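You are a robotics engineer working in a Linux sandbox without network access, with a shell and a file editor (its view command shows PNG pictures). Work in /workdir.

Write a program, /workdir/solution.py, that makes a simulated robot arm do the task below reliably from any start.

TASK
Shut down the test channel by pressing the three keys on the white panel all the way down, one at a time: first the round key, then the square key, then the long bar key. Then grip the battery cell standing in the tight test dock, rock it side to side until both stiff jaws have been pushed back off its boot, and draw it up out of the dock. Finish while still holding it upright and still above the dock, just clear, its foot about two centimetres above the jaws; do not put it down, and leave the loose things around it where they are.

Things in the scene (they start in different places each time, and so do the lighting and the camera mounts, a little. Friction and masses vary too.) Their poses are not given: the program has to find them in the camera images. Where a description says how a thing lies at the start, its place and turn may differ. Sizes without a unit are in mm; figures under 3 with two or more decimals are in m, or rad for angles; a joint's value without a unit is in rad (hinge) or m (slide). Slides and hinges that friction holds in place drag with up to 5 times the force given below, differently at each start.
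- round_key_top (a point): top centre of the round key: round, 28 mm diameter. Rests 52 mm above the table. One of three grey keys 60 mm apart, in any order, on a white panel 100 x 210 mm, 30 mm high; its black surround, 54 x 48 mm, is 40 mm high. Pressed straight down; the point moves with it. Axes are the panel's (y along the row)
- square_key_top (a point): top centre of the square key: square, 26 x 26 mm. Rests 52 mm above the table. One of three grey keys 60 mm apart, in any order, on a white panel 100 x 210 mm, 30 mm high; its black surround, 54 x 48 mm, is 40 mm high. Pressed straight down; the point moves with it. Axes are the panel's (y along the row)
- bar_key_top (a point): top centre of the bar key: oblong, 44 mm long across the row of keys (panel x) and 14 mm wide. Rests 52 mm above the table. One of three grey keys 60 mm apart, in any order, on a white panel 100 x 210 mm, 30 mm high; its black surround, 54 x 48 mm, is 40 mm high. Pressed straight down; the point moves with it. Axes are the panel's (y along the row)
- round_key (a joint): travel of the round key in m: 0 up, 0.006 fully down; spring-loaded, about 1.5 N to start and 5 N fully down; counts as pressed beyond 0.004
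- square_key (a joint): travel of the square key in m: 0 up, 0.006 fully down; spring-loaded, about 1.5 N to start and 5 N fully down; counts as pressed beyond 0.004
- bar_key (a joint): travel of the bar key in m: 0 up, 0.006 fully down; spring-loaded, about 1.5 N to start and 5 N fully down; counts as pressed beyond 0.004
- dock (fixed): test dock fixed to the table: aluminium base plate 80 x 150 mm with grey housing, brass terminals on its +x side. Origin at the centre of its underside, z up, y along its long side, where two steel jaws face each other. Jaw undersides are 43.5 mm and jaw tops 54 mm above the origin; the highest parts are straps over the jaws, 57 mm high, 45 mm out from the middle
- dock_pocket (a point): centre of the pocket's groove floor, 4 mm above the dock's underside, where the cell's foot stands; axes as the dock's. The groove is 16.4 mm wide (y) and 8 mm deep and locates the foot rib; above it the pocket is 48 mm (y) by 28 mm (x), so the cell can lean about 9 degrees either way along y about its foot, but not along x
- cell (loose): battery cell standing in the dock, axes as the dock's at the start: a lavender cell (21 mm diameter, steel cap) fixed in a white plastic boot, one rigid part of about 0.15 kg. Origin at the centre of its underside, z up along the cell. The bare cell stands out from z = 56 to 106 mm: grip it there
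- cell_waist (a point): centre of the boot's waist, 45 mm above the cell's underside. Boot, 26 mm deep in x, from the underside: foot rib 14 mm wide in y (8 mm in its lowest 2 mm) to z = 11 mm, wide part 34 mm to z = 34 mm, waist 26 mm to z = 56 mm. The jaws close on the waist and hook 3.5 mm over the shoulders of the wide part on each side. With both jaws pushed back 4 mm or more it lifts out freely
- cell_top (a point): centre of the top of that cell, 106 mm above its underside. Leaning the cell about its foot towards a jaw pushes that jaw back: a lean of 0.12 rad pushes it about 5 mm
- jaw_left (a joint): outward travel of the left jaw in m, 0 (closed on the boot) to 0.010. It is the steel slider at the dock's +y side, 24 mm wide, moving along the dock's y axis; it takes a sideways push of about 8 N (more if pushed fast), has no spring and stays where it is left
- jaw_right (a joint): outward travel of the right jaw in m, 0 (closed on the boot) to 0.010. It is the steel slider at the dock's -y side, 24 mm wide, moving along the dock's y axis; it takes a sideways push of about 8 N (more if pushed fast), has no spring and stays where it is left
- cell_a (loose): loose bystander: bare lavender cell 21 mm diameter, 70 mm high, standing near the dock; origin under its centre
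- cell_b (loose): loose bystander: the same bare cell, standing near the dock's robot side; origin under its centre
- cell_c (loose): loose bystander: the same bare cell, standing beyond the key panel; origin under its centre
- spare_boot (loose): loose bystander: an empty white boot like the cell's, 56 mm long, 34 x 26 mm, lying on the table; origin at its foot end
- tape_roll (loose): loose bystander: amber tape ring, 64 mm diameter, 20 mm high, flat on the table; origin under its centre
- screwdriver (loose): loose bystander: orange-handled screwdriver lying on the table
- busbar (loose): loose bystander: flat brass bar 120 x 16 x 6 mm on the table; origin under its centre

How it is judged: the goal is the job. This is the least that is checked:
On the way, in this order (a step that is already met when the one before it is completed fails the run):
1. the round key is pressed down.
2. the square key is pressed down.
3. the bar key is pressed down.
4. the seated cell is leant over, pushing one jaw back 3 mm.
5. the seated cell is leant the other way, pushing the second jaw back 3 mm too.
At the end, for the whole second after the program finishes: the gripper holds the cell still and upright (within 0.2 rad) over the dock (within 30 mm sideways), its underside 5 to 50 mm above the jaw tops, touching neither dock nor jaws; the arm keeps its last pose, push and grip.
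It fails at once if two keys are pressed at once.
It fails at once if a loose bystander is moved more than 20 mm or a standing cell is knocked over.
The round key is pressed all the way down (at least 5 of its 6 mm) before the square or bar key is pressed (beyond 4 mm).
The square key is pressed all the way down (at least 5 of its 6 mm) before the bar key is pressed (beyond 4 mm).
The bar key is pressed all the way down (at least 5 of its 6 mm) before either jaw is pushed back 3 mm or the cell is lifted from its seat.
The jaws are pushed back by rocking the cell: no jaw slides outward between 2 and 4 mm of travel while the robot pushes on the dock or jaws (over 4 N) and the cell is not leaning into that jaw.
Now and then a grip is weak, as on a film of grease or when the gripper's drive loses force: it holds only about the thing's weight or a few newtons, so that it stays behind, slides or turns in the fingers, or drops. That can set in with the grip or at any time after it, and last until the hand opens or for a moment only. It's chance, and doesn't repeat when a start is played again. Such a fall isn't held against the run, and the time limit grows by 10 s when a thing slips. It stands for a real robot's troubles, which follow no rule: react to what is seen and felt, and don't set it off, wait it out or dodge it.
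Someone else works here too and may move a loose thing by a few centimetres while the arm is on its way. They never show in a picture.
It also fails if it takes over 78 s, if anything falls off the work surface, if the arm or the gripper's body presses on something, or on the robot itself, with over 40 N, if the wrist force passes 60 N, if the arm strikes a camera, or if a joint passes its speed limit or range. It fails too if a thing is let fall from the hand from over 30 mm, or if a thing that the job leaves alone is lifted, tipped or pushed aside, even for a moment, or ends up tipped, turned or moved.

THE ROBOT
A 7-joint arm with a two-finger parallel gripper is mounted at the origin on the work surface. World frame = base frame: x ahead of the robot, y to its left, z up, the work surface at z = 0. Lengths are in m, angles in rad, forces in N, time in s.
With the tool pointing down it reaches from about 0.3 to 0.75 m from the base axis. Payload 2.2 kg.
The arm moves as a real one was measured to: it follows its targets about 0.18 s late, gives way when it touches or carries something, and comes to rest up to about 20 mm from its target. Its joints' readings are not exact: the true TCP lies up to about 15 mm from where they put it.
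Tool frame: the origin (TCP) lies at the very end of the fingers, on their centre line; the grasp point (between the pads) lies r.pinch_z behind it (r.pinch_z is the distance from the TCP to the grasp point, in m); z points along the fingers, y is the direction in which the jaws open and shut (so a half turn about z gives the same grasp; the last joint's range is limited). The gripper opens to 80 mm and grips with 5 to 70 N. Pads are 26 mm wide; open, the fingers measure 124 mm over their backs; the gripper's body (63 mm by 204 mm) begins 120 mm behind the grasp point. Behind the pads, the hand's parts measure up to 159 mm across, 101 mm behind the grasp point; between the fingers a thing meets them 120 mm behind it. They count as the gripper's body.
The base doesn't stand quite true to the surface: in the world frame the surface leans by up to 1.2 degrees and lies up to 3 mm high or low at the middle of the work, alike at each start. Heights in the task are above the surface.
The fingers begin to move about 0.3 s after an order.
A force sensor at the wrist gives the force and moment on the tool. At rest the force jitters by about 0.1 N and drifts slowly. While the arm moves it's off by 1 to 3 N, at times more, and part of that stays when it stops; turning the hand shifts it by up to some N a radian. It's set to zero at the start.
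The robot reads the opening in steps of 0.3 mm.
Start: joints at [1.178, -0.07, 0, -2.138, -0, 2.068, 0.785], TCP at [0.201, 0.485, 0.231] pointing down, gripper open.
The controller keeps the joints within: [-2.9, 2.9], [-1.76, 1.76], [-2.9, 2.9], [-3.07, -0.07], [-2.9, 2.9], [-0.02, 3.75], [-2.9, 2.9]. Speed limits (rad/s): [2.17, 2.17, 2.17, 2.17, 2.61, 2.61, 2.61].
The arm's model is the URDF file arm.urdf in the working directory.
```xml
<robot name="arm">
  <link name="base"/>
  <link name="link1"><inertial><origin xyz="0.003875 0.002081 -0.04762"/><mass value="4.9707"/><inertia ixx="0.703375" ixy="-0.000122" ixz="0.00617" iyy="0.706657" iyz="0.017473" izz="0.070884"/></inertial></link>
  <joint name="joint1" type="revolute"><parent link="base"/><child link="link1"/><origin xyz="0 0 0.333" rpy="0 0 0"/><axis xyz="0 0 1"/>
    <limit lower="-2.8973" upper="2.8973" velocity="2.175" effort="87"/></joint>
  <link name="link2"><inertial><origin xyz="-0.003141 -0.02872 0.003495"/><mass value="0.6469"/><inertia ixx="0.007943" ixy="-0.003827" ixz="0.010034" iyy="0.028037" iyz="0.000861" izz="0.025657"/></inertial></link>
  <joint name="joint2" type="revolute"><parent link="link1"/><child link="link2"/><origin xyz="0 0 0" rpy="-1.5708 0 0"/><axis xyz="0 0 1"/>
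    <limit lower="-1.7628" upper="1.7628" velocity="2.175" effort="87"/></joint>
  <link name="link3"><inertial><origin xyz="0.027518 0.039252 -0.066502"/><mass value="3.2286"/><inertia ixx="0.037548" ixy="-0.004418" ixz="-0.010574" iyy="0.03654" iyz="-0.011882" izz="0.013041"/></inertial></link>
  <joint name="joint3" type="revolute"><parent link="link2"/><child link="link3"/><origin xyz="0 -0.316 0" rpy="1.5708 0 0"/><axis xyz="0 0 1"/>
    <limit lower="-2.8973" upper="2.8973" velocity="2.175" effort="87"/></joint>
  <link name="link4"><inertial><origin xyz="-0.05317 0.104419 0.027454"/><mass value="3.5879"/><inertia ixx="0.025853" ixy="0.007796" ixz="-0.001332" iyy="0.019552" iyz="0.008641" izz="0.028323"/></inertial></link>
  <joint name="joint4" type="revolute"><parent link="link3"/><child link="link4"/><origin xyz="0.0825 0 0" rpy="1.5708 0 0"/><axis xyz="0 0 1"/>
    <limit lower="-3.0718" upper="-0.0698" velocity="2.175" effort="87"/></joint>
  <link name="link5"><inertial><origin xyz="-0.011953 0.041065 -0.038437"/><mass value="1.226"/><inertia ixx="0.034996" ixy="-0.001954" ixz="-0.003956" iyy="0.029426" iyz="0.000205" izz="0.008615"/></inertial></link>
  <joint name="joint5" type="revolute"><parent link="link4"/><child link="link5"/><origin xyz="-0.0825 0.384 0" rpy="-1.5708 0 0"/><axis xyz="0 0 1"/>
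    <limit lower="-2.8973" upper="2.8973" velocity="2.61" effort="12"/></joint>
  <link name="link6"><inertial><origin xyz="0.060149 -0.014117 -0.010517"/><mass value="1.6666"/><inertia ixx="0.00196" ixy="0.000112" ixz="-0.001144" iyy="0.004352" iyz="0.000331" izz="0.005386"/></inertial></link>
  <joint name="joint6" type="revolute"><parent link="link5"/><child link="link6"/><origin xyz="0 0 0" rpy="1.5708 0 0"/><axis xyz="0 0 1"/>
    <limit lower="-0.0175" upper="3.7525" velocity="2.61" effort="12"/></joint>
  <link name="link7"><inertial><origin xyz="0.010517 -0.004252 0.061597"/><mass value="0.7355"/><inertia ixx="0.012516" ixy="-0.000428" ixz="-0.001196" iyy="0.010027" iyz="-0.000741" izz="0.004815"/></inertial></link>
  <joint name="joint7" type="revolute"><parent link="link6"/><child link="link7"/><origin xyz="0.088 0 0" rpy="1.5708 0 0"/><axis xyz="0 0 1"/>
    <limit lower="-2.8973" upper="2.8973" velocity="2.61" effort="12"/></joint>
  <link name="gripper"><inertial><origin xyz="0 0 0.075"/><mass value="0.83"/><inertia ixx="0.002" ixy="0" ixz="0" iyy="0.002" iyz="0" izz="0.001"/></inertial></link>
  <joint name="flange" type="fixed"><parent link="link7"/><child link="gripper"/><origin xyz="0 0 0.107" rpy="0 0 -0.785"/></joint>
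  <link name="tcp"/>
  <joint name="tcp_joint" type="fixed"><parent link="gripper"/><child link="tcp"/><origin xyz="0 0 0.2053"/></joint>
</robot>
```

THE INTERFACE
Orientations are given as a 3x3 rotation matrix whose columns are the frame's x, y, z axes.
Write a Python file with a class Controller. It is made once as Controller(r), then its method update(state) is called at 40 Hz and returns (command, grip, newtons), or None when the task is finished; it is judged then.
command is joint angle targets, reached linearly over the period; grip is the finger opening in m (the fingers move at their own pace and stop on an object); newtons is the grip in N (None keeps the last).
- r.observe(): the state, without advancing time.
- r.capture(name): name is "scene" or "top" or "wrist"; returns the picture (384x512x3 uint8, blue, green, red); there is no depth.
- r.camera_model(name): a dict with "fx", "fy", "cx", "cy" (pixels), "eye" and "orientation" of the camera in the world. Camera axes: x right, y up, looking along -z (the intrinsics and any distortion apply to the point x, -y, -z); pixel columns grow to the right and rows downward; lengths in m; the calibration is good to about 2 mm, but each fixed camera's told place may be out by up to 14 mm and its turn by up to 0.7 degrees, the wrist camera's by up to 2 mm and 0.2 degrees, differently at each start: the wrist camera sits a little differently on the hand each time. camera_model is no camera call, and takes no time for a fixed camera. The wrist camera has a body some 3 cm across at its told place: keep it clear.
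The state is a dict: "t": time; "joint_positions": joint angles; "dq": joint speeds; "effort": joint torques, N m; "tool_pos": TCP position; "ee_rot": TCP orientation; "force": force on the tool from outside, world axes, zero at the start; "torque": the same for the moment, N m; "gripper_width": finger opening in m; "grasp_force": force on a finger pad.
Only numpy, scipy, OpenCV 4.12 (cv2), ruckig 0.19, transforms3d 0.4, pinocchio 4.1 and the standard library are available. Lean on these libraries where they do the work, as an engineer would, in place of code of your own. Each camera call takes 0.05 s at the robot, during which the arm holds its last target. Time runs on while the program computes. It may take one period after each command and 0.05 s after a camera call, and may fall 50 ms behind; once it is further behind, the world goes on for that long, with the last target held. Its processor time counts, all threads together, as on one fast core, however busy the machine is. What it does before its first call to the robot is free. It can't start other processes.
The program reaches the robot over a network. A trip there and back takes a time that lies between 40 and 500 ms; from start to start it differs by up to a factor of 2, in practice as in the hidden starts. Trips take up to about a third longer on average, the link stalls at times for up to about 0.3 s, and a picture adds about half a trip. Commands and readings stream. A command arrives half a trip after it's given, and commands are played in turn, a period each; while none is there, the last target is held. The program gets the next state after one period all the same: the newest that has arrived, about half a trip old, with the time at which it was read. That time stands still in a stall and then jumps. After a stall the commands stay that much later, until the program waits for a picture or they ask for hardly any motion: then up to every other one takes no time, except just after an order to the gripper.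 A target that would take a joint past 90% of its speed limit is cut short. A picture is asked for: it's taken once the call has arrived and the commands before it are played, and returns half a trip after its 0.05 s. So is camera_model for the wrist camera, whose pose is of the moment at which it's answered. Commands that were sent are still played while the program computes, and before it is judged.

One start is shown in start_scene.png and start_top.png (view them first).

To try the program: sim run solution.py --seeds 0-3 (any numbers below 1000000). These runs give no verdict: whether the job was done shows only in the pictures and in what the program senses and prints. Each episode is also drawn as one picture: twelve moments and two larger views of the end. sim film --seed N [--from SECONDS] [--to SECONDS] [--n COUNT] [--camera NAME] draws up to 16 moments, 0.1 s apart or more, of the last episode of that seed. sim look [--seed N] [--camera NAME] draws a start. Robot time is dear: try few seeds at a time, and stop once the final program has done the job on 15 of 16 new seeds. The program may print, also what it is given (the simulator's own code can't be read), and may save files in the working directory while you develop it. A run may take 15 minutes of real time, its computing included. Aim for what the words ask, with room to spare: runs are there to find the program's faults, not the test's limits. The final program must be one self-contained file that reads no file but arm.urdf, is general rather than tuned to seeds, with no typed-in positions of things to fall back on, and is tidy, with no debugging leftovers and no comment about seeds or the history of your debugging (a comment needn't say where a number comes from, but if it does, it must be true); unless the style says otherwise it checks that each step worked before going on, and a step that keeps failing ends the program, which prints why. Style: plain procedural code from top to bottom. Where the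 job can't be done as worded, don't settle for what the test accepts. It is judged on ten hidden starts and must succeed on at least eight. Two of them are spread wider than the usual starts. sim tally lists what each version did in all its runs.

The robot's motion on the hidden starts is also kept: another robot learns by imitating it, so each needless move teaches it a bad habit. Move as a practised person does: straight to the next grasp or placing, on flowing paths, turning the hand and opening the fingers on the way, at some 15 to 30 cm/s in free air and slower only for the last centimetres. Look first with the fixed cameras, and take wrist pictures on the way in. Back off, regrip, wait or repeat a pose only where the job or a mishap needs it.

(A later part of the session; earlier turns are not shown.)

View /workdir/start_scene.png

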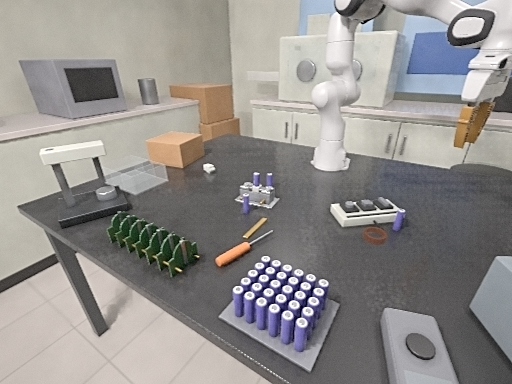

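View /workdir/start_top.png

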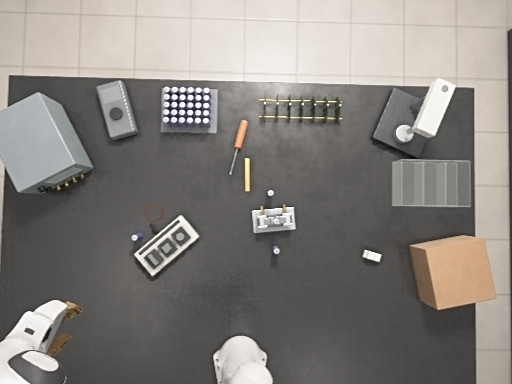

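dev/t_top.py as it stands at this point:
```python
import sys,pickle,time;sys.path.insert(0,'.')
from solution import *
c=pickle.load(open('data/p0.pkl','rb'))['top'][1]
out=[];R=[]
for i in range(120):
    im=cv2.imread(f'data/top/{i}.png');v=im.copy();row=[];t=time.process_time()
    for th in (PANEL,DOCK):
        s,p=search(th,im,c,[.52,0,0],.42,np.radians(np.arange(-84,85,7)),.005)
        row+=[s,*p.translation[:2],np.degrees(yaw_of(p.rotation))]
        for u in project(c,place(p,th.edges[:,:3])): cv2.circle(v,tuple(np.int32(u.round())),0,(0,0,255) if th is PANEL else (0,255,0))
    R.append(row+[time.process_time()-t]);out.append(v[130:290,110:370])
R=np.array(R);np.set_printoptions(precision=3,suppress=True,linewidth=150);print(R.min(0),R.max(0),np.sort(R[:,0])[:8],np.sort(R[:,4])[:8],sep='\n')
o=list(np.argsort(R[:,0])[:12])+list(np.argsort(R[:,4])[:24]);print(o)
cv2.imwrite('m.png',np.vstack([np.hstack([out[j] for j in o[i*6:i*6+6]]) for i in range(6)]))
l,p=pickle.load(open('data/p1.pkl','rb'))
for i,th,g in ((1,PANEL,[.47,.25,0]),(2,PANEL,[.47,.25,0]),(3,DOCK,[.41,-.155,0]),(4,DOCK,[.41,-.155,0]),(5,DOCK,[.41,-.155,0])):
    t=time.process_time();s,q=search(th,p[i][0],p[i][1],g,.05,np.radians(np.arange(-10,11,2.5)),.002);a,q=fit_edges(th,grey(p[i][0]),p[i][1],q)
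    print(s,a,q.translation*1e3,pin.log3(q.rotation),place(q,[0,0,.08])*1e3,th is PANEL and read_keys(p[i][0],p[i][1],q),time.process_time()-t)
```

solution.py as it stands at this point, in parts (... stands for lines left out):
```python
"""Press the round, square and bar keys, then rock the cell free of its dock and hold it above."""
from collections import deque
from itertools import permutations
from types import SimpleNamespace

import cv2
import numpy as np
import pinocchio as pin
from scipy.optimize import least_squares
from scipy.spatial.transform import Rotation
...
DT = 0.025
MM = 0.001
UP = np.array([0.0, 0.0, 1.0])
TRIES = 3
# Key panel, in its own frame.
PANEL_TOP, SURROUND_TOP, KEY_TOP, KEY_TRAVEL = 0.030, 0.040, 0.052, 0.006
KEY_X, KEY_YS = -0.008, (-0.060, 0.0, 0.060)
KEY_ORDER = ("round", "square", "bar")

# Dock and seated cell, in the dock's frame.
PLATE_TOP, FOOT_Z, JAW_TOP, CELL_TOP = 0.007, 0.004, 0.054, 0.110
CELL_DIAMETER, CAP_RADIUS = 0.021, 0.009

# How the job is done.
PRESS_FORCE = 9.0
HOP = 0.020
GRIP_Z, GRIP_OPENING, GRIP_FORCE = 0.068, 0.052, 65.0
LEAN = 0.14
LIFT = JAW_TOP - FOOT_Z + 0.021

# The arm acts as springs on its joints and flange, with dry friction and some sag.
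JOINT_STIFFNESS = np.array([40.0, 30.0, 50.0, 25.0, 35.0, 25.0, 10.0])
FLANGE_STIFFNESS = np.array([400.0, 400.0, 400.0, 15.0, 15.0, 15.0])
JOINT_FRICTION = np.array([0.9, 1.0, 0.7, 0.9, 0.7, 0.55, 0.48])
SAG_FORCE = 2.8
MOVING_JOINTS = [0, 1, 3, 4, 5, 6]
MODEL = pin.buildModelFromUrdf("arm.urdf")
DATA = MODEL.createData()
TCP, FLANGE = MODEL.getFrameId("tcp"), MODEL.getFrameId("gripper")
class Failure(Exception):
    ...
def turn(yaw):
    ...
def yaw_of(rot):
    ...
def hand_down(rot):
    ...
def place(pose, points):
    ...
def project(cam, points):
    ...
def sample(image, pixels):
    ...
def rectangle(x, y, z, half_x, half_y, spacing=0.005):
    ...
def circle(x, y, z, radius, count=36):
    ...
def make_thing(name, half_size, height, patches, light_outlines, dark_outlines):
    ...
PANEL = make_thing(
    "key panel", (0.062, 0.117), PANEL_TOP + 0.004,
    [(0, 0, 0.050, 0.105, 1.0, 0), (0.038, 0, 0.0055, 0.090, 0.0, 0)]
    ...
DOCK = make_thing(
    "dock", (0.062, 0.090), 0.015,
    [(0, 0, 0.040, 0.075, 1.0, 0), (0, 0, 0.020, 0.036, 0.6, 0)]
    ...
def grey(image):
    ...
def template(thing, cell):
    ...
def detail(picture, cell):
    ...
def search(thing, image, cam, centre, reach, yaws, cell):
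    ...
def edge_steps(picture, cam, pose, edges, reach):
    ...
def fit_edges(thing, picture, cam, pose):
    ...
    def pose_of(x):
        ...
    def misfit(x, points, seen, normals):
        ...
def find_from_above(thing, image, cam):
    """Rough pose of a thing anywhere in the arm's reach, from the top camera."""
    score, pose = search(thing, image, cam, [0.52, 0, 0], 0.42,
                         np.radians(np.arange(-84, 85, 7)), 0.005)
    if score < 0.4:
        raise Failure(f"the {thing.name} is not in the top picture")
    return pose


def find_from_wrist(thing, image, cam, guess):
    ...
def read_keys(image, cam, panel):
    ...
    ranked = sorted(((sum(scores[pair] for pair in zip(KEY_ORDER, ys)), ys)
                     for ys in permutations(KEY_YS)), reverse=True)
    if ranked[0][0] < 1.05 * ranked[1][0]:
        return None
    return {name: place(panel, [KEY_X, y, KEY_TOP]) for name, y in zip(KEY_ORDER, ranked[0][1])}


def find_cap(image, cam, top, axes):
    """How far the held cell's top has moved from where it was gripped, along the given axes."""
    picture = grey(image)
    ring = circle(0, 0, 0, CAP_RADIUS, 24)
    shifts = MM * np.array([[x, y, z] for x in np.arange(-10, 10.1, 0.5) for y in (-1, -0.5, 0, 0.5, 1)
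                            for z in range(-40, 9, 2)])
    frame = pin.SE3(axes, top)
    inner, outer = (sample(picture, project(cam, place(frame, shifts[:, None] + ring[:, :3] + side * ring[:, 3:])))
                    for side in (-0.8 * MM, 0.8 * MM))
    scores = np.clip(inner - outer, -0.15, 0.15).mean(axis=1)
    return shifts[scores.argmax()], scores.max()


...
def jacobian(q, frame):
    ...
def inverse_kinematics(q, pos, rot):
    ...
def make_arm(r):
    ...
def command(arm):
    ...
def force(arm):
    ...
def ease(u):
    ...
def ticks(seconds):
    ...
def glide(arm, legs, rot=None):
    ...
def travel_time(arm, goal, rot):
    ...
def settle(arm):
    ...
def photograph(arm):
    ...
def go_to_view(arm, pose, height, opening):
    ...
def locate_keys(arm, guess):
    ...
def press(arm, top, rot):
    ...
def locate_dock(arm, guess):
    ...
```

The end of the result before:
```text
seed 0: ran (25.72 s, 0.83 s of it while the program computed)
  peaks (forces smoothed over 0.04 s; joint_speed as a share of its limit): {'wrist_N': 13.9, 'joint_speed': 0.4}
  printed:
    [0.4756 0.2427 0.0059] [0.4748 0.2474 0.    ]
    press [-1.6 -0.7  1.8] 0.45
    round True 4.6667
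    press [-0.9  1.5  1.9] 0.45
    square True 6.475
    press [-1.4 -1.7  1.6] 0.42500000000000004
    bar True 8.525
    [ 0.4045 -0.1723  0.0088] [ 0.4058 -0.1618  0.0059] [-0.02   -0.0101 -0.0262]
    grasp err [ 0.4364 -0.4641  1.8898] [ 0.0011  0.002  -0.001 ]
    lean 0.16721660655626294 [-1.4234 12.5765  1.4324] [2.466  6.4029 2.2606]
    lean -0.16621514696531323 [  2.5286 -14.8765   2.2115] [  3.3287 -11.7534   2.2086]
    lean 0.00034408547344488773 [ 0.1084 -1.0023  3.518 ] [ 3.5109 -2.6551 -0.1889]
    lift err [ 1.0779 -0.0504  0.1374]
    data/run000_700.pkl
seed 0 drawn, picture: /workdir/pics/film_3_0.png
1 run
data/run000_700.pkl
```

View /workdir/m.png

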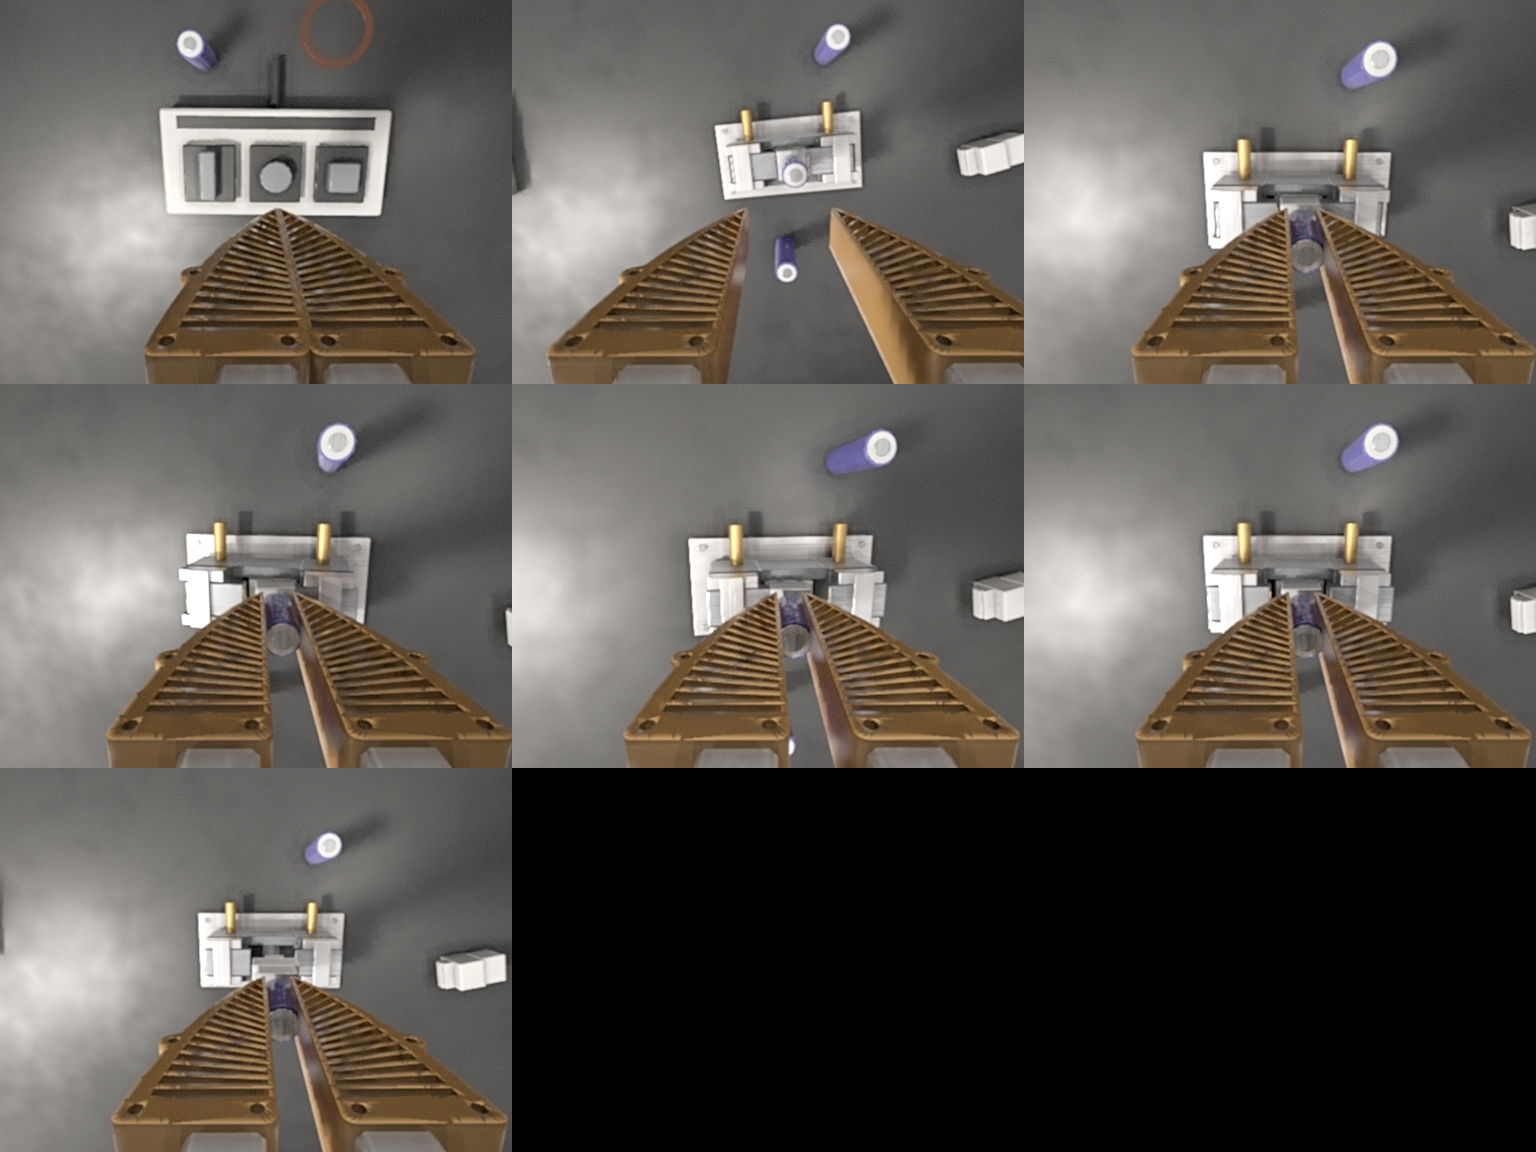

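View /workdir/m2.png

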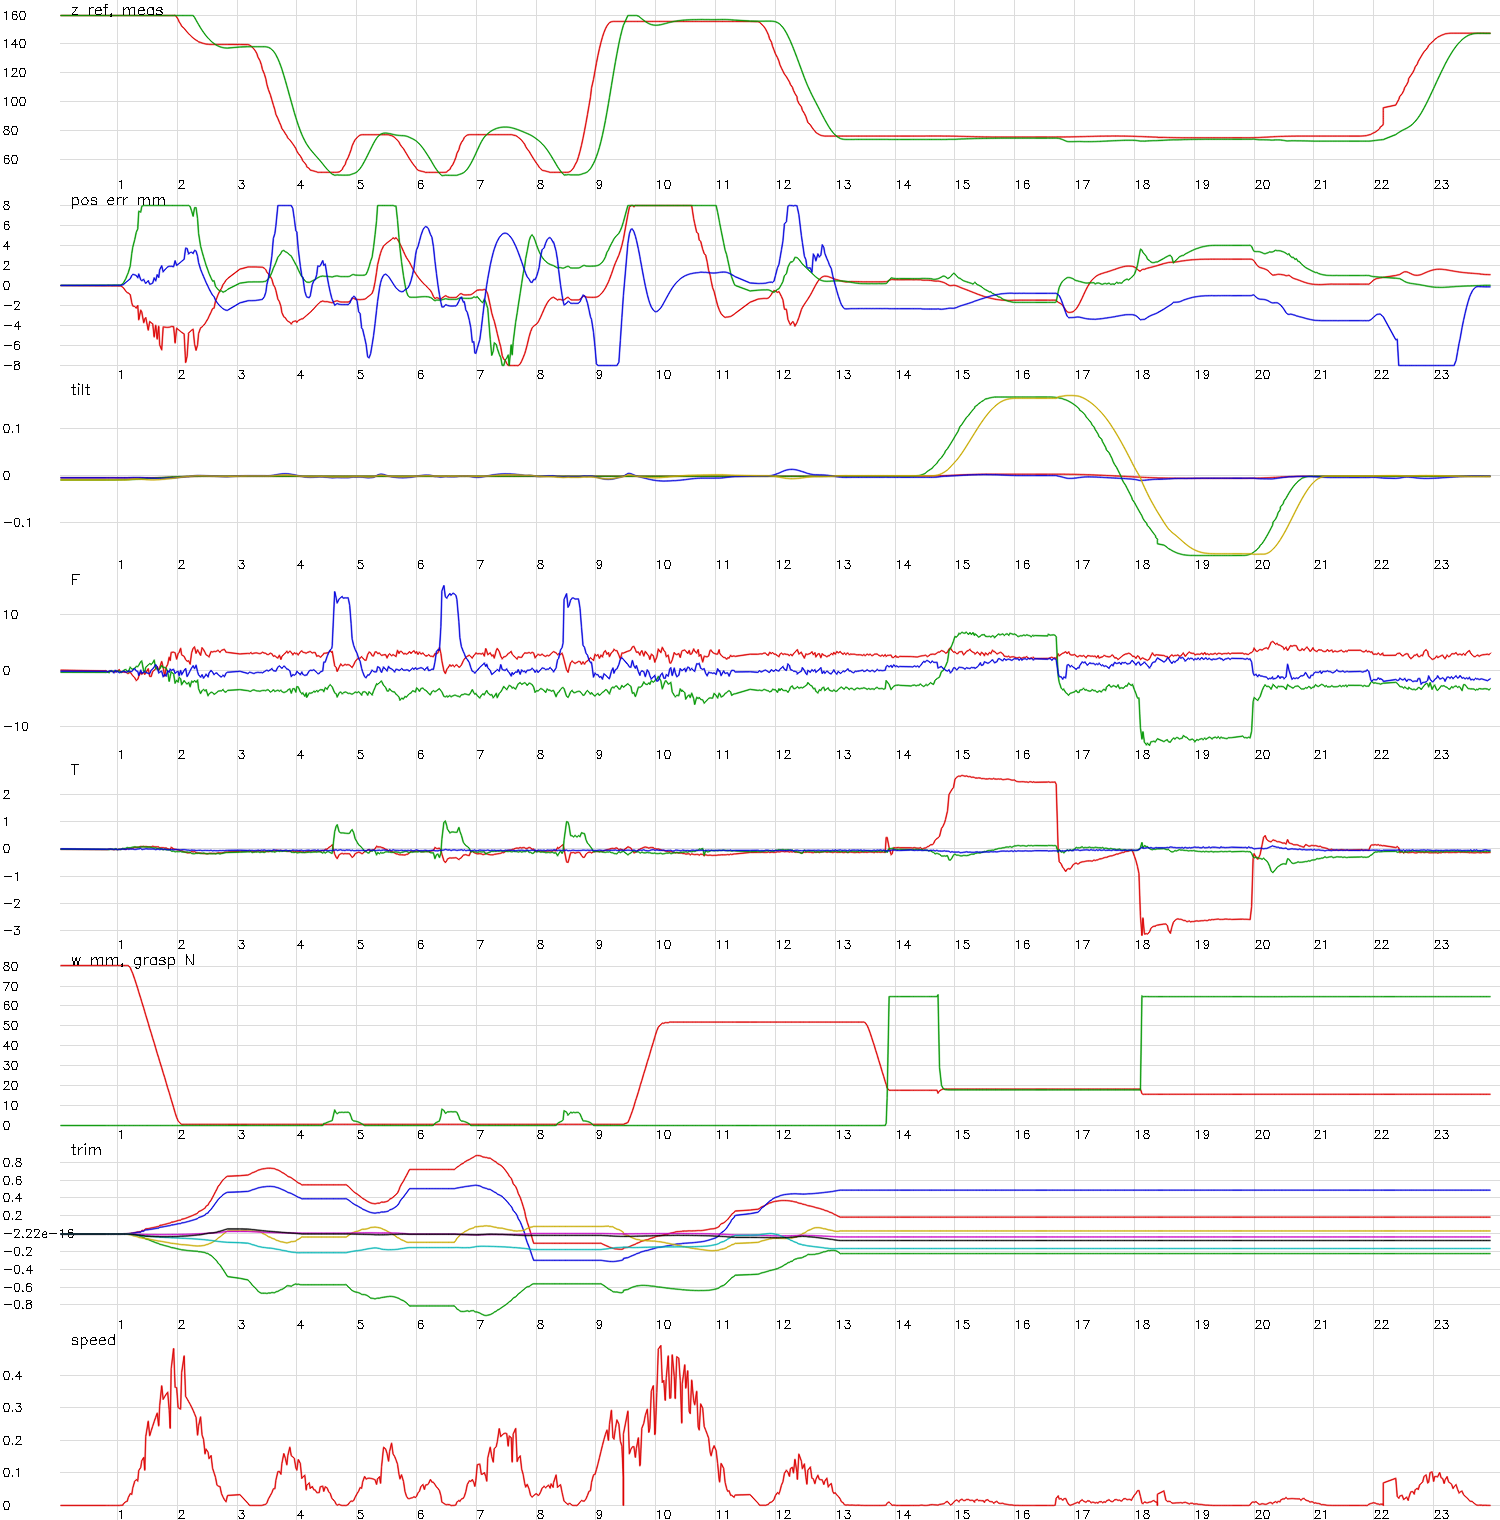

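```bash
cd /workdir; python3 -c "
import pickle,cv2,numpy as np,glob
l,p=pickle.load(open(glob.glob('data/run000*')[0],'rb'))
z=lambda i:cv2.resize(p[i][0][130:290,175:385],None,fx=3,fy=3,interpolation=cv2.INTER_CUBIC)
cv2.imwrite('m.png',np.vstack([np.hstack([z(1),z(2),z(3)]),np.hstack([z(4),z(5),z(6)])]))
for s in l:
  if 13.7<s['t']<14 or 14.55<s['t']<14.9 or 17.9<s['t']<18.2: print(s['t'],s['gripper_width'],s['grasp_force'],s['force'].round(1))
"
```

View /workdir/m.png

View /workdir/pics/film_3_0.png

```text
13.7167 0.032883 0.0 [ 2.9 -3.1  0.1]
13.75 0.029682000000000004 0.0 [ 2.7 -3.1  0.2]
13.775 0.027063000000000004 0.0 [ 2.9 -3.1  0.1]
13.8 0.024735000000000004 0.0015197688117041253 [ 2.7 -3.2  0.1]
13.825 0.022116000000000004 0.0 [ 3.  -3.1  0.2]
13.8417 0.020661000000000002 1.1670254822820425 [ 2.7 -1.7  0.8]
13.8583 0.018915 13.88263987886603 [ 2.8 -1.9  1. ]
13.8917 0.017751000000000003 64.9502499983646 [ 2.9 -2.4  0.8]
13.925 0.017751000000000003 64.95616052532569 [ 2.9 -3.3  1. ]
13.9417 0.017751000000000003 64.95623375521973 [ 2.5 -3.   0.7]
13.9667 0.017751000000000003 64.95646991534159 [ 2.5 -2.7  1.1]
14.5833 0.017751000000000003 64.95490488829091 [ 3.  -2.   1.5]
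14.6167 0.017751000000000003 64.95414561359212 [ 3.1 -2.3  1.8]
14.6333 0.017751000000000003 64.95427701389417 [ 3.1 -2.4  1.6]
14.6583 0.017751000000000003 64.95401154505089 [ 3.1 -1.7  1.6]
14.6917 0.017751000000000003 64.95413049822673 [ 3.3 -1.3  1.6]
14.7083 0.016296 65.86557107744738 [ 3.4 -1.2  0.6]
14.7333 0.017460000000000003 29.375418358831666 [ 3.4 -1.   0.7]
14.7667 0.018042000000000002 20.248775978107005 [ 3.7 -0.   0.9]
14.7917 0.018333000000000002 18.71964235586347 [3.6 0.1 0.5]
14.8167 0.018333000000000002 18.20934209317784 [3.5 0.6 0.4]
14.8333 0.018333000000000002 18.073105324292555 [3.2 0.9 0.2]
14.8667 0.018333000000000002 17.972828676720383 [3.4 1.8 0.1]
14.8917 0.018333000000000002 17.941340050492727 [4.  3.6 0.3]
17.9167 0.018333000000000002 17.93511013383977 [ 3.1 -2.4  1.4]
17.9417 0.018333000000000002 17.935084600467235 [ 2.9 -2.5  1.9]
17.9583 0.018333000000000002 17.93512037897017 [ 2.7 -2.3  1.9]
17.9917 0.018333000000000002 17.93505924695637 [ 2.7 -3.3  1.5]
18.0167 0.018333000000000002 17.93569142591145 [ 2.3 -4.   1.1]
18.0417 0.018333000000000002 17.93705652125709 [ 2.8 -4.8  1.6]
18.0667 0.018333000000000002 17.939471724294663 [ 2.6 -4.8  1.6]
18.0917 0.018333000000000002 17.93066521488015 [  2.1 -10.1   1.1]
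18.1167 0.016005000000000002 65.24285467952723 [  2.3 -12.1   1.3]
18.1333 0.015714000000000002 64.95690912444843 [  2.4 -10.8   1.4]
18.1583 0.015714000000000002 64.9356535365223 [  2.2 -12.7   1.7]
18.1917 0.015714000000000002 64.93329372169683 [  2.  -13.2   1.2]
```

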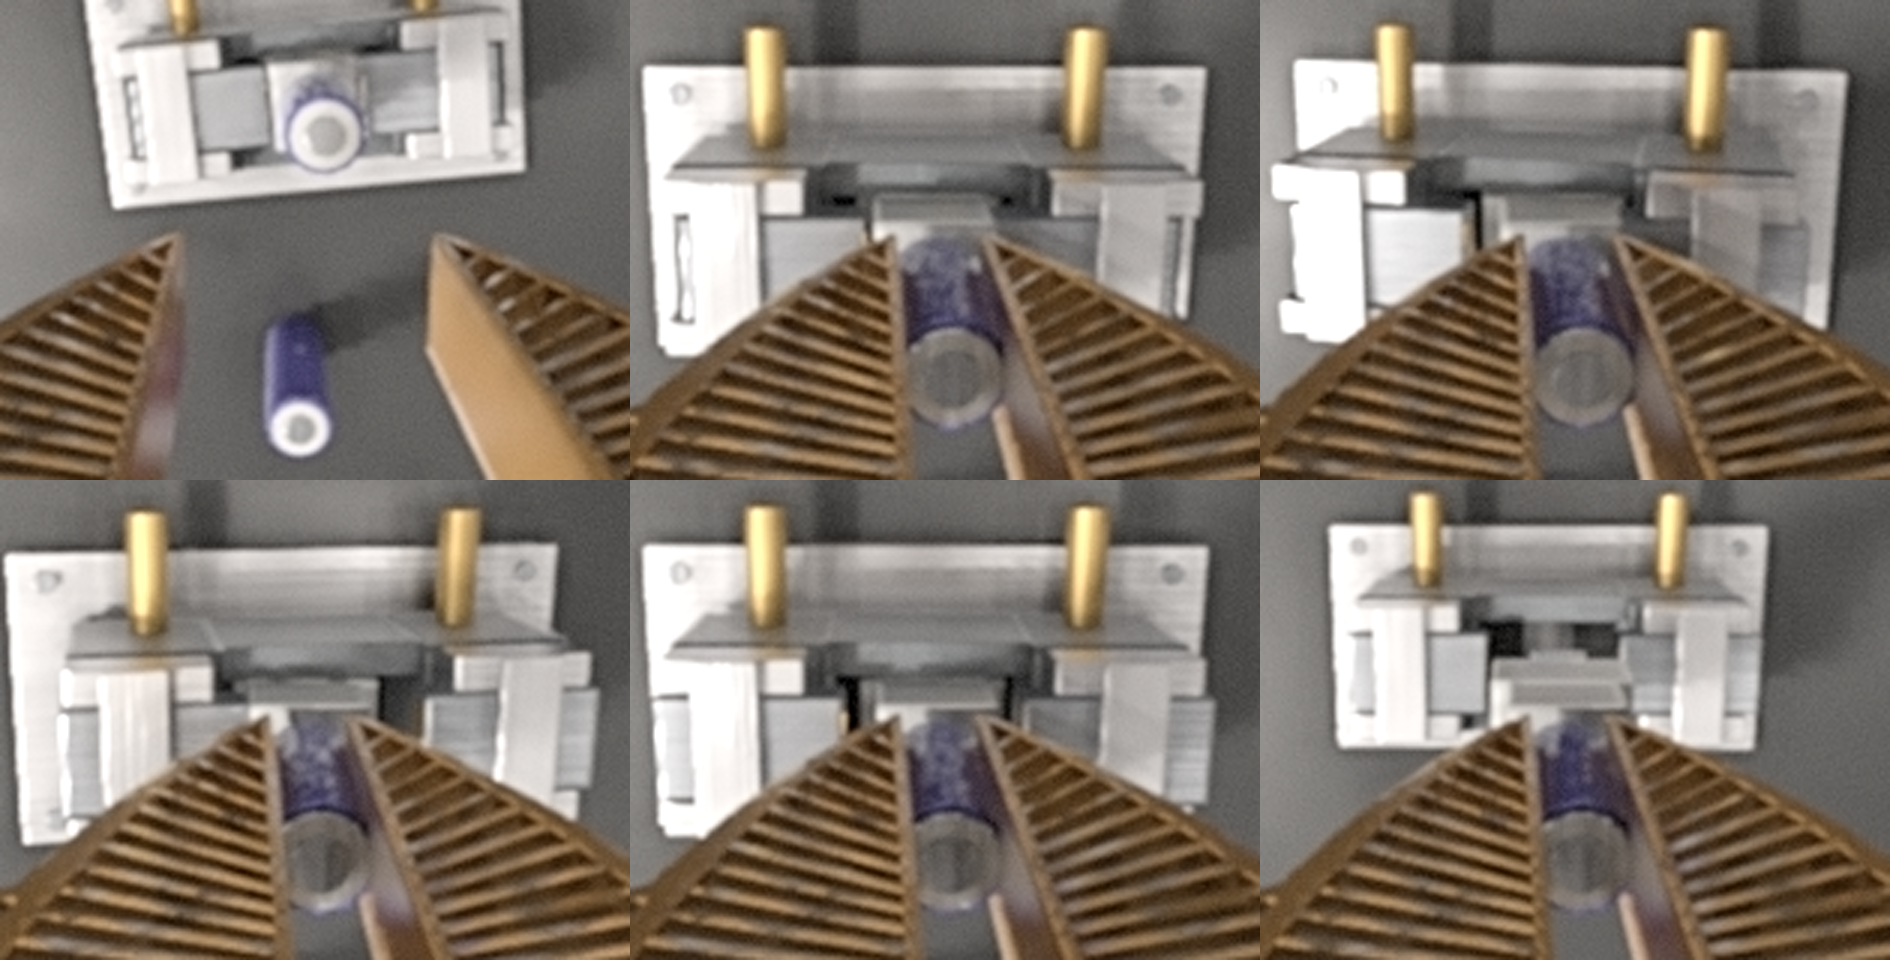

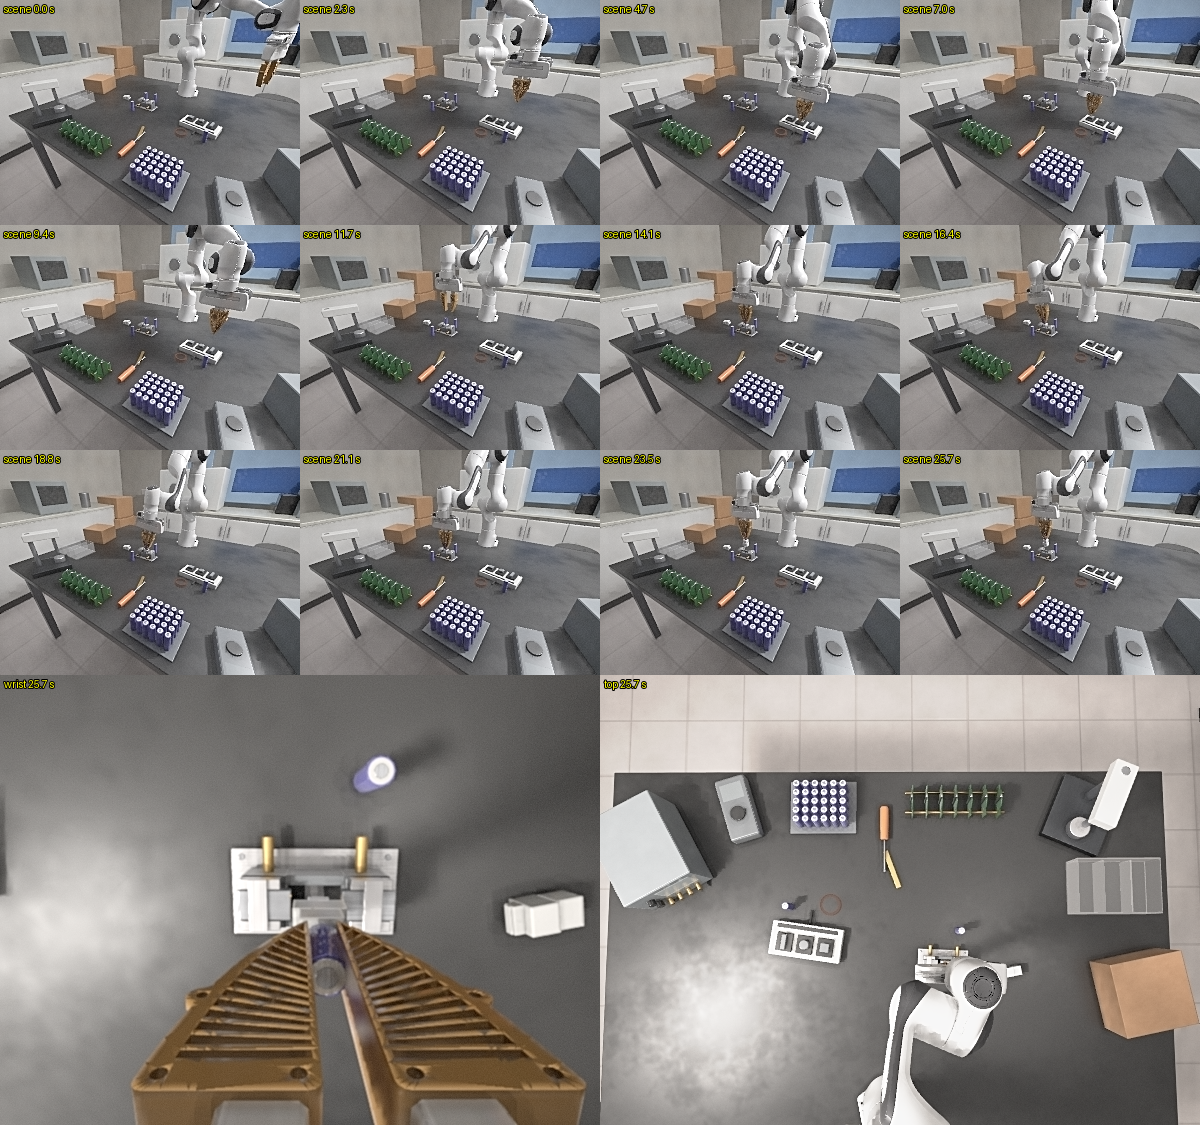

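```bash
cd /workdir; python3 - <<'E'
s=open('dev/base1.py').read()
s=s[:s.index("def find_cap(")]
s=s.replace("""np.radians(np.arange(-84, 85, 7)), 0.005)
    if score < 0.4:""","""np.radians(np.arange(-80, 81, 8)), 0.007)
    if score < 0.25:""")
s=s.replace("""LEAN = 0.14
LIFT = JAW_TOP - FOOT_Z + 0.021
""","""LEAN_ASKED, LEAN_NEEDED = 0.16, 0.14
LIFT = JAW_TOP - FOOT_Z + 0.021
SLIP_ALLOWED = 0.008
""").replace("GRIP_FORCE = 0.068,","GRIP_FORCE = 0.070,").replace("PRESS_FORCE = 9.0\n","SPEED = 0.28\nPRESS_FORCE = 9.0\n")
s+='''def find_slip(image, cam, top):
    """How far the held cell has slid down from the pose top of its cap, or None if it is gone.

    The cap is dull in the hand's shadow, so this goes by where the lavender side ends."""
    lavender = np.clip(image[..., 0].astype(np.float32) - image[..., 1], 0, 25)
    radius = CELL_DIAMETER / 2
    angles = np.linspace(-0.6, 0.6, 7)
    side = [[radius * np.cos(a), radius * np.sin(a), -z * MM] for a in angles for z in range(1, 14)]
    cap = [[radius * np.cos(a) - x * MM, radius * np.sin(a), 0] for a in angles for x in range(1, 8)]
    slips = MM * np.arange(-35, 45)
    on_side, on_cap = (
        sample(lavender, project(cam, place(top, points - slips[:, None, None] * UP))).mean(axis=1)
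        for points in (side, cap))
    scores = on_side - on_cap
    print("slip", slips[scores.argmax()], scores.max())
    return slips[scores.argmax()] if scores.max() > 4 else None


# ---------------------------------------------------------------- arm

def jacobian(q, frame):
    return pin.computeFrameJacobian(MODEL, DATA, q, frame, pin.LOCAL_WORLD_ALIGNED)


def inverse_kinematics(q, pos, rot):
    q = q.copy()
    for _ in range(3):
        pin.framesForwardKinematics(MODEL, DATA, q)
        now = DATA.oMf[TCP]
        error = np.r_[pos - now.translation, pin.log3(rot @ now.rotation.T)]
        q[MOVING_JOINTS] += np.linalg.solve(jacobian(q, TCP)[:, MOVING_JOINTS], error)
    if np.any(q < MODEL.lowerPositionLimit + 0.05) or np.any(q > MODEL.upperPositionLimit - 0.05):
        raise Failure("a pose is out of the arm's reach")
    return q


def tool_pose(state):
    return pin.SE3(state["ee_rot"], state["tool_pos"])


def make_arm(r):
    """The arm's readings, what is being asked of it, and the memory of its servo."""
    state = r.observe()
    cam = r.camera_model("wrist")
    q, pos, rot = (state[key].copy() for key in ("joint_positions", "tool_pos", "ee_rot"))
    return SimpleNamespace(
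        r=r, state=state, forces=deque([state["force"]], maxlen=3),
        lens=cam, mount=tool_pose(state).actInv(pin.SE3(cam["orientation"], cam["eye"])),
        pos=pos, rot=rot, push=np.zeros(3), opening=0.08, grip=20.0, free=True,
        q=q, past=deque([q] * 24, maxlen=24), heading=np.zeros(7), effort=np.zeros(7),
        trim=np.zeros(7))


def command(arm):
    """Joint targets that bring the tool to arm.pos and arm.rot, pushing with arm.push.

    The targets lead the wanted joint angles by the stretch that the arm's springs need to
    overcome friction and sag and to give the push. In free air the rest is trimmed away; as the
    delay varies, the error is taken to the nearest of the recently wanted poses."""
    q = inverse_kinematics(arm.q, arm.pos, arm.rot)
    flange = jacobian(q, FLANGE)
    stiffness = np.diag(JOINT_STIFFNESS) + flange.T * FLANGE_STIFFNESS @ flange

    arm.heading = np.clip(arm.heading + (q - arm.q) / 0.001, -1, 1)
    effort = arm.heading * JOINT_FRICTION + jacobian(q, TCP)[:3].T @ arm.push
    arm.effort += 0.3 * (effort - arm.effort)
    arm.past.append(q)
    arm.q = q
    if arm.free:
        past = np.array(arm.past)
        errors = past[:-7] - arm.state["joint_positions"]
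        error = errors[np.linalg.norm(errors, axis=1).argmin()]
        calm = 1 / (1 + (np.linalg.norm(past[-1] - past[0]) / 0.1) ** 2)
        arm.trim = np.clip(arm.trim + 1.5 * DT * calm * stiffness @ error,
                           -1.5 * JOINT_FRICTION, 1.5 * JOINT_FRICTION)

    torque = arm.effort + arm.trim + SAG_FORCE * flange[2]
    return q + np.linalg.solve(stiffness, torque), arm.opening, arm.grip


def upward_force(arm):
    return np.median([force[2] for force in arm.forces])


def ticks(seconds):
    """The time at the end of each period within the given time."""
    return DT * np.arange(1, int(np.ceil(seconds / DT)) + 1)


def progress(t, span):
    """Share of a move done at time t: a steady speed between two smooth ramps."""
    ramp = min(0.5, span / 2)

    def run_up(s):
        u = np.clip(s / ramp, 0, 1)
        return ramp * (u ** 3 - u ** 4 / 2) + max(s - ramp, 0)

    return (run_up(t) - run_up(t - span + ramp)) / (span - ramp)


def glide(arm, legs, rot=None):
    """Go through overlapping legs (goal, start time, duration), so that corners are rounded."""
    start, start_rot = arm.pos, arm.rot
    shifts = np.diff([start] + [goal for goal, _, _ in legs], axis=0)
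    twist = np.zeros(3) if rot is None else pin.log3(rot @ start_rot.T)
    end = max(begin + span for _, begin, span in legs)
    for t in ticks(end):
        arm.pos = start + np.array([progress(t - begin, span) for _, begin, span in legs]) @ shifts
        arm.rot = pin.exp3(twist * progress(t, end)) @ start_rot
        yield t


def settle(arm):
    """Let the arm catch up with its targets."""
    for t in ticks(1.0):
        speed = np.linalg.norm(jacobian(arm.q, TCP)[:3] @ arm.state["dq"])
        if t > 0.15 and speed < 0.02:
            return
        yield


def photograph(arm):
    """A wrist picture and the camera that took it."""
    image = arm.r.capture("wrist")
    arm.state = arm.r.observe()
    pose = tool_pose(arm.state) * arm.mount
    return image, dict(arm.lens, eye=pose.translation, orientation=pose.rotation)


def go_to_view(arm, pose, height, opening):
    """Rise clear of what stands about, then hover where the fingers leave a thing in view."""
    rot = hand_down(pose.rotation)
    goal = pose.translation - 0.025 * rot[:, 0] + height * UP
    corner = np.r_[arm.pos[:2], max(goal[2], arm.pos[2])]
    wait = 0.35 if corner[2] - arm.pos[2] > 0.02 else 0.0
    span = 0.5 + max(np.linalg.norm(goal - corner) / SPEED,
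                     np.linalg.norm(pin.log3(rot @ arm.rot.T)) / 1.2)
    arm.push = np.zeros(3)
    for t in glide(arm, [(corner, 0, 0.85), (goal, wait, span)], rot):
        if t > 2 * wait:
            arm.opening, arm.free = opening, True
        yield
    yield from settle(arm)


# ---------------------------------------------------------------- keys

def locate_keys(arm, guess):
    for height in (0.14, 0.18, 0.12):
        yield from go_to_view(arm, guess, height, 0.0)
        image, cam = photograph(arm)
        panel = find_from_wrist(PANEL, image, cam, guess)
        if panel is not None:
            guess = panel
            keys = read_keys(image, cam, panel)
            if keys is not None:
                return panel, keys
    raise Failure("the keys cannot be made out in the wrist pictures")


def press(arm, top, rot):
    """Arc over to a key with the fingers shut and push it to its stop; True if it got there."""
    above, bottom = top + HOP * UP, top - KEY_TRAVEL * UP
    if arm.pos[2] < above[2]:
        across = 0.45 + np.linalg.norm((top - arm.pos)[:2]) / 0.22
        legs = [(np.r_[arm.pos[:2], above[2]], 0, 0.45), (above, 0.22, across),
                (bottom, across + 0.1, 0.65)]
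    else:
        legs = [(above, 0, 0.8), (bottom, 0.55, 0.65)]
    arm.push = np.zeros(3)
    unloaded = deque(maxlen=10)
    for t in glide(arm, legs, rot):
        arm.free = t > 0.5 and arm.pos[2] > top[2] + 0.003
        if arm.free:
            unloaded.append(upward_force(arm))
        if t > 0.5 and arm.pos[2] < top[2] - KEY_TRAVEL / 2:
            arm.push = -PRESS_FORCE / 2 * UP
        yield
    for t in ticks(2.0):
        arm.push = -(PRESS_FORCE + 6 * t) * UP
        yield
        if min(force[2] for force in arm.forces) - np.median(unloaded) > PRESS_FORCE:
            miss = rot.T @ (arm.state["tool_pos"] - bottom)
            print("press", np.round(miss / MM, 1), t)
            return abs(miss[0]) < 0.012 and abs(miss[1]) < 0.006 and -0.004 < miss[2] < 0.006
    return False


def press_keys(arm, guess):
    """Press the keys in order; returns the panel's pose."""
    panel, keys = yield from locate_keys(arm, guess)
    for name in KEY_ORDER:
        misses = 0
        while not (yield from press(arm, keys[name], hand_down(panel.rotation))):
            misses += 1
            if misses == TRIES:
                raise Failure(f"the {name} key does not go down to its stop")
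            print(f"The {name} key was not felt at its stop; looking again.")
            panel, keys = yield from locate_keys(arm, panel)
    return panel


# ---------------------------------------------------------------- cell

def locate_dock(arm, guess):
    for height in (0.15, 0.19, 0.17):
        yield from go_to_view(arm, guess, height, GRIP_OPENING)
        image, cam = photograph(arm)
        dock = find_from_wrist(DOCK, image, cam, guess)
        if dock is not None:
            return dock
    raise Failure("the dock cannot be made out in the wrist pictures")


def grip_point(dock):
    """Where the TCP goes to hold the seated cell."""
    middle = (GRIP_Z + CELL_TOP) / 2
    return place(dock, [0, 0, middle]) - (middle - GRIP_Z) * UP


def hand_empty(arm):
    return arm.state["gripper_width"] < CELL_DIAMETER / 2


def grip_firm(arm):
    return (not hand_empty(arm) and arm.state["gripper_width"] < CELL_DIAMETER + 2 * MM
            and arm.state["grasp_force"] > 0.6 * GRIP_FORCE)


def grip_cell(arm, dock):
    """Lower the open hand around the cell and close it."""
    goal = grip_point(dock)
    arm.push, arm.free = np.zeros(3), True
    if arm.pos[2] > goal[2] + 0.02:
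        legs = [(np.r_[goal[:2], min(arm.pos[2], goal[2] + 0.045)], 0, 0.65), (goal, 0.3, 0.9)]
    else:
        legs = [(goal, 0, 0.4)]
    yield from glide(arm, legs, hand_down(dock.rotation))
    arm.opening, arm.grip = 0.0, GRIP_FORCE
    for t in ticks(1.5):
        arm.free = t < 0.45
        yield
        if grip_firm(arm):
            break
    print("grip", arm.rot.T @ (arm.state["tool_pos"] - goal) / MM, arm.state["gripper_width"])
    if hand_empty(arm):
        raise Failure("the fingers closed on nothing: the cell is not standing in the dock")


def open_hand(arm, opening):
    arm.opening, arm.push = opening, np.zeros(3)
    for _ in ticks(2.0):
        yield
        if arm.state["gripper_width"] > opening - 0.006:
            return
    raise Failure("the fingers do not open")


def lean(arm, dock, angle):
    """Turn hand and cell together about the cell's foot; True if the cell was felt to get there."""
    upright = hand_down(dock.rotation)
    axis = upright[:, 0]
    sideways = np.sign(angle) * np.cross(axis, UP)
    foot = place(dock, [0, 0, FOOT_Z])
    start = pin.log3(arm.rot @ upright.T) @ axis
    span = 0.5 + abs(angle - start) / (0.22 if angle else 0.35)
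    for t in ticks(span + 1.5):
        asked = start + (angle - start) * progress(t, span)
        arm.pos = foot + pin.exp3(asked * axis) @ (grip_point(dock) - foot)
        arm.rot = pin.exp3(asked * axis) @ upright
        shove = 10 * np.clip(asked * np.sign(angle) / 0.05, 0, 1) + 12 * max(t - span, 0)
        arm.push = shove * sideways - 3 * UP
        yield
        reached = pin.log3(arm.state["ee_rot"] @ upright.T) @ axis
        there = reached * np.sign(angle) > LEAN_NEEDED if angle else abs(reached) < 0.025
        if t >= span and there:
            print("lean", reached, t - span, arm.state["gripper_width"], arm.state["grasp_force"], arm.state["force"])
            return not hand_empty(arm) and arm.state["gripper_width"] < CELL_DIAMETER + MM
    return False


def draw_up(arm, dock):
    """Lift the cell out. Returns "held", "hooked" or "slipped", and how far it slid."""
    seat = tool_pose(arm.state)
    top_in_hand = seat.actInv(pin.SE3(turn(yaw_of(arm.rot)), place(dock, [0, 0, CELL_TOP])))
    unloaded = upward_force(arm)
    goal = np.r_[arm.pos[:2], seat.translation[2] + LIFT]
    arm.push = CELL_WEIGHT * UP
    for _ in chain(glide(arm, [(arm.pos + 0.015 * UP, 0, 0.7), (goal, 0.35, 1.0)]), settle(arm)):
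        yield
        if upward_force(arm) - unloaded < -15:
            return "hooked", 0.0
        if not grip_firm(arm):
            return "slipped", 0.0
    image, cam = photograph(arm)
    slip = find_slip(image, cam, tool_pose(arm.state) * top_in_hand)
    print("lift", (arm.state["tool_pos"] - goal) / MM)
    if arm.state["tool_pos"][2] < goal[2] - 0.010:
        return "hooked", 0.0
    if slip is None or abs(slip) > SLIP_ALLOWED or not grip_firm(arm):
        return "slipped", slip or 0.0
    return "held", slip


def put_back(arm, dock, slip):
    """Lower what is in the hand into the pocket, feeling about for the way in if it catches."""
    goal = grip_point(dock) + max(slip, 0) * UP
    along, across = hand_down(dock.rotation)[:, :2].T
    arm.push = np.zeros(3)
    height, speed, feel = arm.pos[2], 0.0, 0.0
    unloaded = 0.0
    for t in ticks(6.0):
        caught = upward_force(arm) - unloaded > 5
        speed += 0.25 * ((0.0 if caught else 0.06) - speed)
        feel += 0.1 * (caught - feel)
        height = max(height - speed * DT, goal[2] - 0.003)
        sway = 0.004 * feel * (np.sin(7 * t) * along + np.sin(3 * t) * across)
        arm.pos = np.r_[goal[:2], height] + sway
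        yield
        if hand_empty(arm) or arm.state["tool_pos"][2] < goal[2] + 0.006:
            return
    raise Failure("the cell does not go back into the dock for a new grip")


def free_cell(arm, dock):
    """Grip the cell, rock both jaws back and draw it up, starting over from where it goes wrong."""
    leans_to_do = [LEAN_ASKED, -LEAN_ASKED]
    yield from grip_cell(arm, dock)
    for _ in range(2 * TRIES):
        if leans_to_do:
            while leans_to_do and (yield from lean(arm, dock, leans_to_do[0])):
                leans_to_do.pop(0)
            yield from lean(arm, dock, 0.0)
        if leans_to_do or not grip_firm(arm):
            outcome, slip = "loose", 0.0
        else:
            outcome, slip = yield from draw_up(arm, dock)
        if outcome == "held":
            return
        print(f"The cell {'is' if outcome != 'slipped' else 'has'} {outcome}; trying again.")
        if outcome != "loose":
            yield from put_back(arm, dock, slip)
        if outcome == "hooked":
            leans_to_do = [LEAN_ASKED, -LEAN_ASKED]
            yield from glide(arm, [(grip_point(dock), 0, 0.3)])
        else:
            yield from open_hand(arm, 0.07 if hand_empty(arm) else 0.035)
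            yield from grip_cell(arm, dock)
    raise Failure("the cell cannot be drawn out of the dock")


# ---------------------------------------------------------------- the job

def job(arm):
    image, cam = arm.r.capture("top"), arm.r.camera_model("top")
    panel_guess = find_from_above(PANEL, image, cam)
    dock_guess = find_from_above(DOCK, image, cam)

    panel = yield from press_keys(arm, panel_guess)

    # The top camera's error at the panel is much the same at the dock.
    dock_guess.translation = dock_guess.translation + panel.translation - panel_guess.translation
    dock = yield from locate_dock(arm, dock_guess)
    yield from free_cell(arm, dock)
    print("Done: the keys are pressed and the cell is held above the dock.")


class Controller:
    def __init__(self, r):
        self.arm = make_arm(r)
        self.steps = job(self.arm)

    def update(self, state):
        self.arm.state = state
        self.arm.forces.append(state["force"])
        try:
            next(self.steps)
            return command(self.arm)
        except StopIteration:
            return None
        except Failure as failure:
            print(f"Stopped: {failure}.")
            return None
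'''
s=s.replace("import permutations","import chain, permutations").replace("CELL_DIAMETER, CAP_RADIUS = 0.021, 0.009","CELL_DIAMETER, CAP_RADIUS, CELL_WEIGHT = 0.021, 0.009, 1.5")
open('solution.py','w').write(s)
E
sed -i 's/drag=a.drag/drag=a.effort/' dev/logger.py
cat > dev/t_top.py <<'E'
import sys,pickle,time,glob;sys.path.insert(0,'.')
from solution import *
np.set_printoptions(precision=3,suppress=True,linewidth=150)
c=pickle.load(open('data/p0.pkl','rb'))['top'][1]
R=[];Y=np.radians(np.arange(-80,81,8))
for i in range(120):
    im=cv2.imread(f'data/top/{i}.png');row=[]
    for th in (PANEL,DOCK):
        t=time.process_time();s,p=search(th,im,c,[.52,0,0],.42,Y,.007);t=time.process_time()-t
        m=np.zeros(im.shape[:2],'u1');cv2.fillConvexPoly(m,cv2.convexHull(np.int32(project(c,place(p,th.edges[:,:3]*[1.35,1.15,1])))),255)
        s2,p2=search(th,cv2.inpaint(im,m,3,cv2.INPAINT_TELEA),c,[.52,0,0],.42,Y,.007)
        row+=[s,s2,s/s2,*p.translation[:2],*p2.translation[:2],t]
    R.append(row)
R=np.array(R);print(R.min(0),R.max(0),sep='\n');o=np.argsort(R[:,10])[:10];print(o,R[o,8:],sep='\n')
l,p=pickle.load(open(glob.glob('data/run000*')[0],'rb'))
dock=find_from_wrist(DOCK,p[1][0],p[1][1],pin.SE3(np.eye(3),np.array([.405,-.17,0])))
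top=tool_pose(p[2][2]).actInv(pin.SE3(turn(yaw_of(dock.rotation)),place(dock,[0,0,CELL_TOP])))
for im,cam,st in p: find_slip(im,cam,tool_pose(st)*top)
E
python3 dev/t_top.py
```

```text
[ 0.552  0.346  1.33   0.403  0.028  0.458 -0.401  0.248  0.34   0.278  1.145  0.407 -0.372  0.411 -0.217  0.244]
[ 0.893  0.484  2.35   0.657  0.35   0.87   0.479  0.34   0.658  0.42   2.017  0.704 -0.028  0.905  0.458  0.284]
[ 60  24  58  77   2  75  15  90 114  89]
[[ 0.34   0.297  1.145  0.458 -0.342  0.51   0.26   0.254]
 [ 0.43   0.37   1.164  0.611 -0.287  0.867  0.41   0.259]
 [ 0.503  0.42   1.198  0.572 -0.277  0.833  0.396  0.25 ]
 [ 0.433  0.357  1.212  0.663 -0.289  0.867  0.41   0.249]
 [ 0.417  0.342  1.219  0.445 -0.196  0.869  0.438  0.255]
 [ 0.46   0.373  1.232  0.529 -0.218  0.506  0.098  0.253]
 [ 0.424  0.338  1.254  0.441 -0.234  0.625  0.148  0.256]
 [ 0.427  0.34   1.257  0.625 -0.203  0.831  0.453  0.252]
 [ 0.404  0.32   1.265  0.618 -0.347  0.853 -0.034  0.263]
 [ 0.493  0.388  1.271  0.443 -0.104  0.864  0.43   0.253]]
slip -0.035 0.0
slip -0.03 10.298225
slip -0.004 18.064255
slip -0.004 18.088408
slip -0.005 16.95781
slip -0.006 15.860872
slip -0.005 17.075073
```

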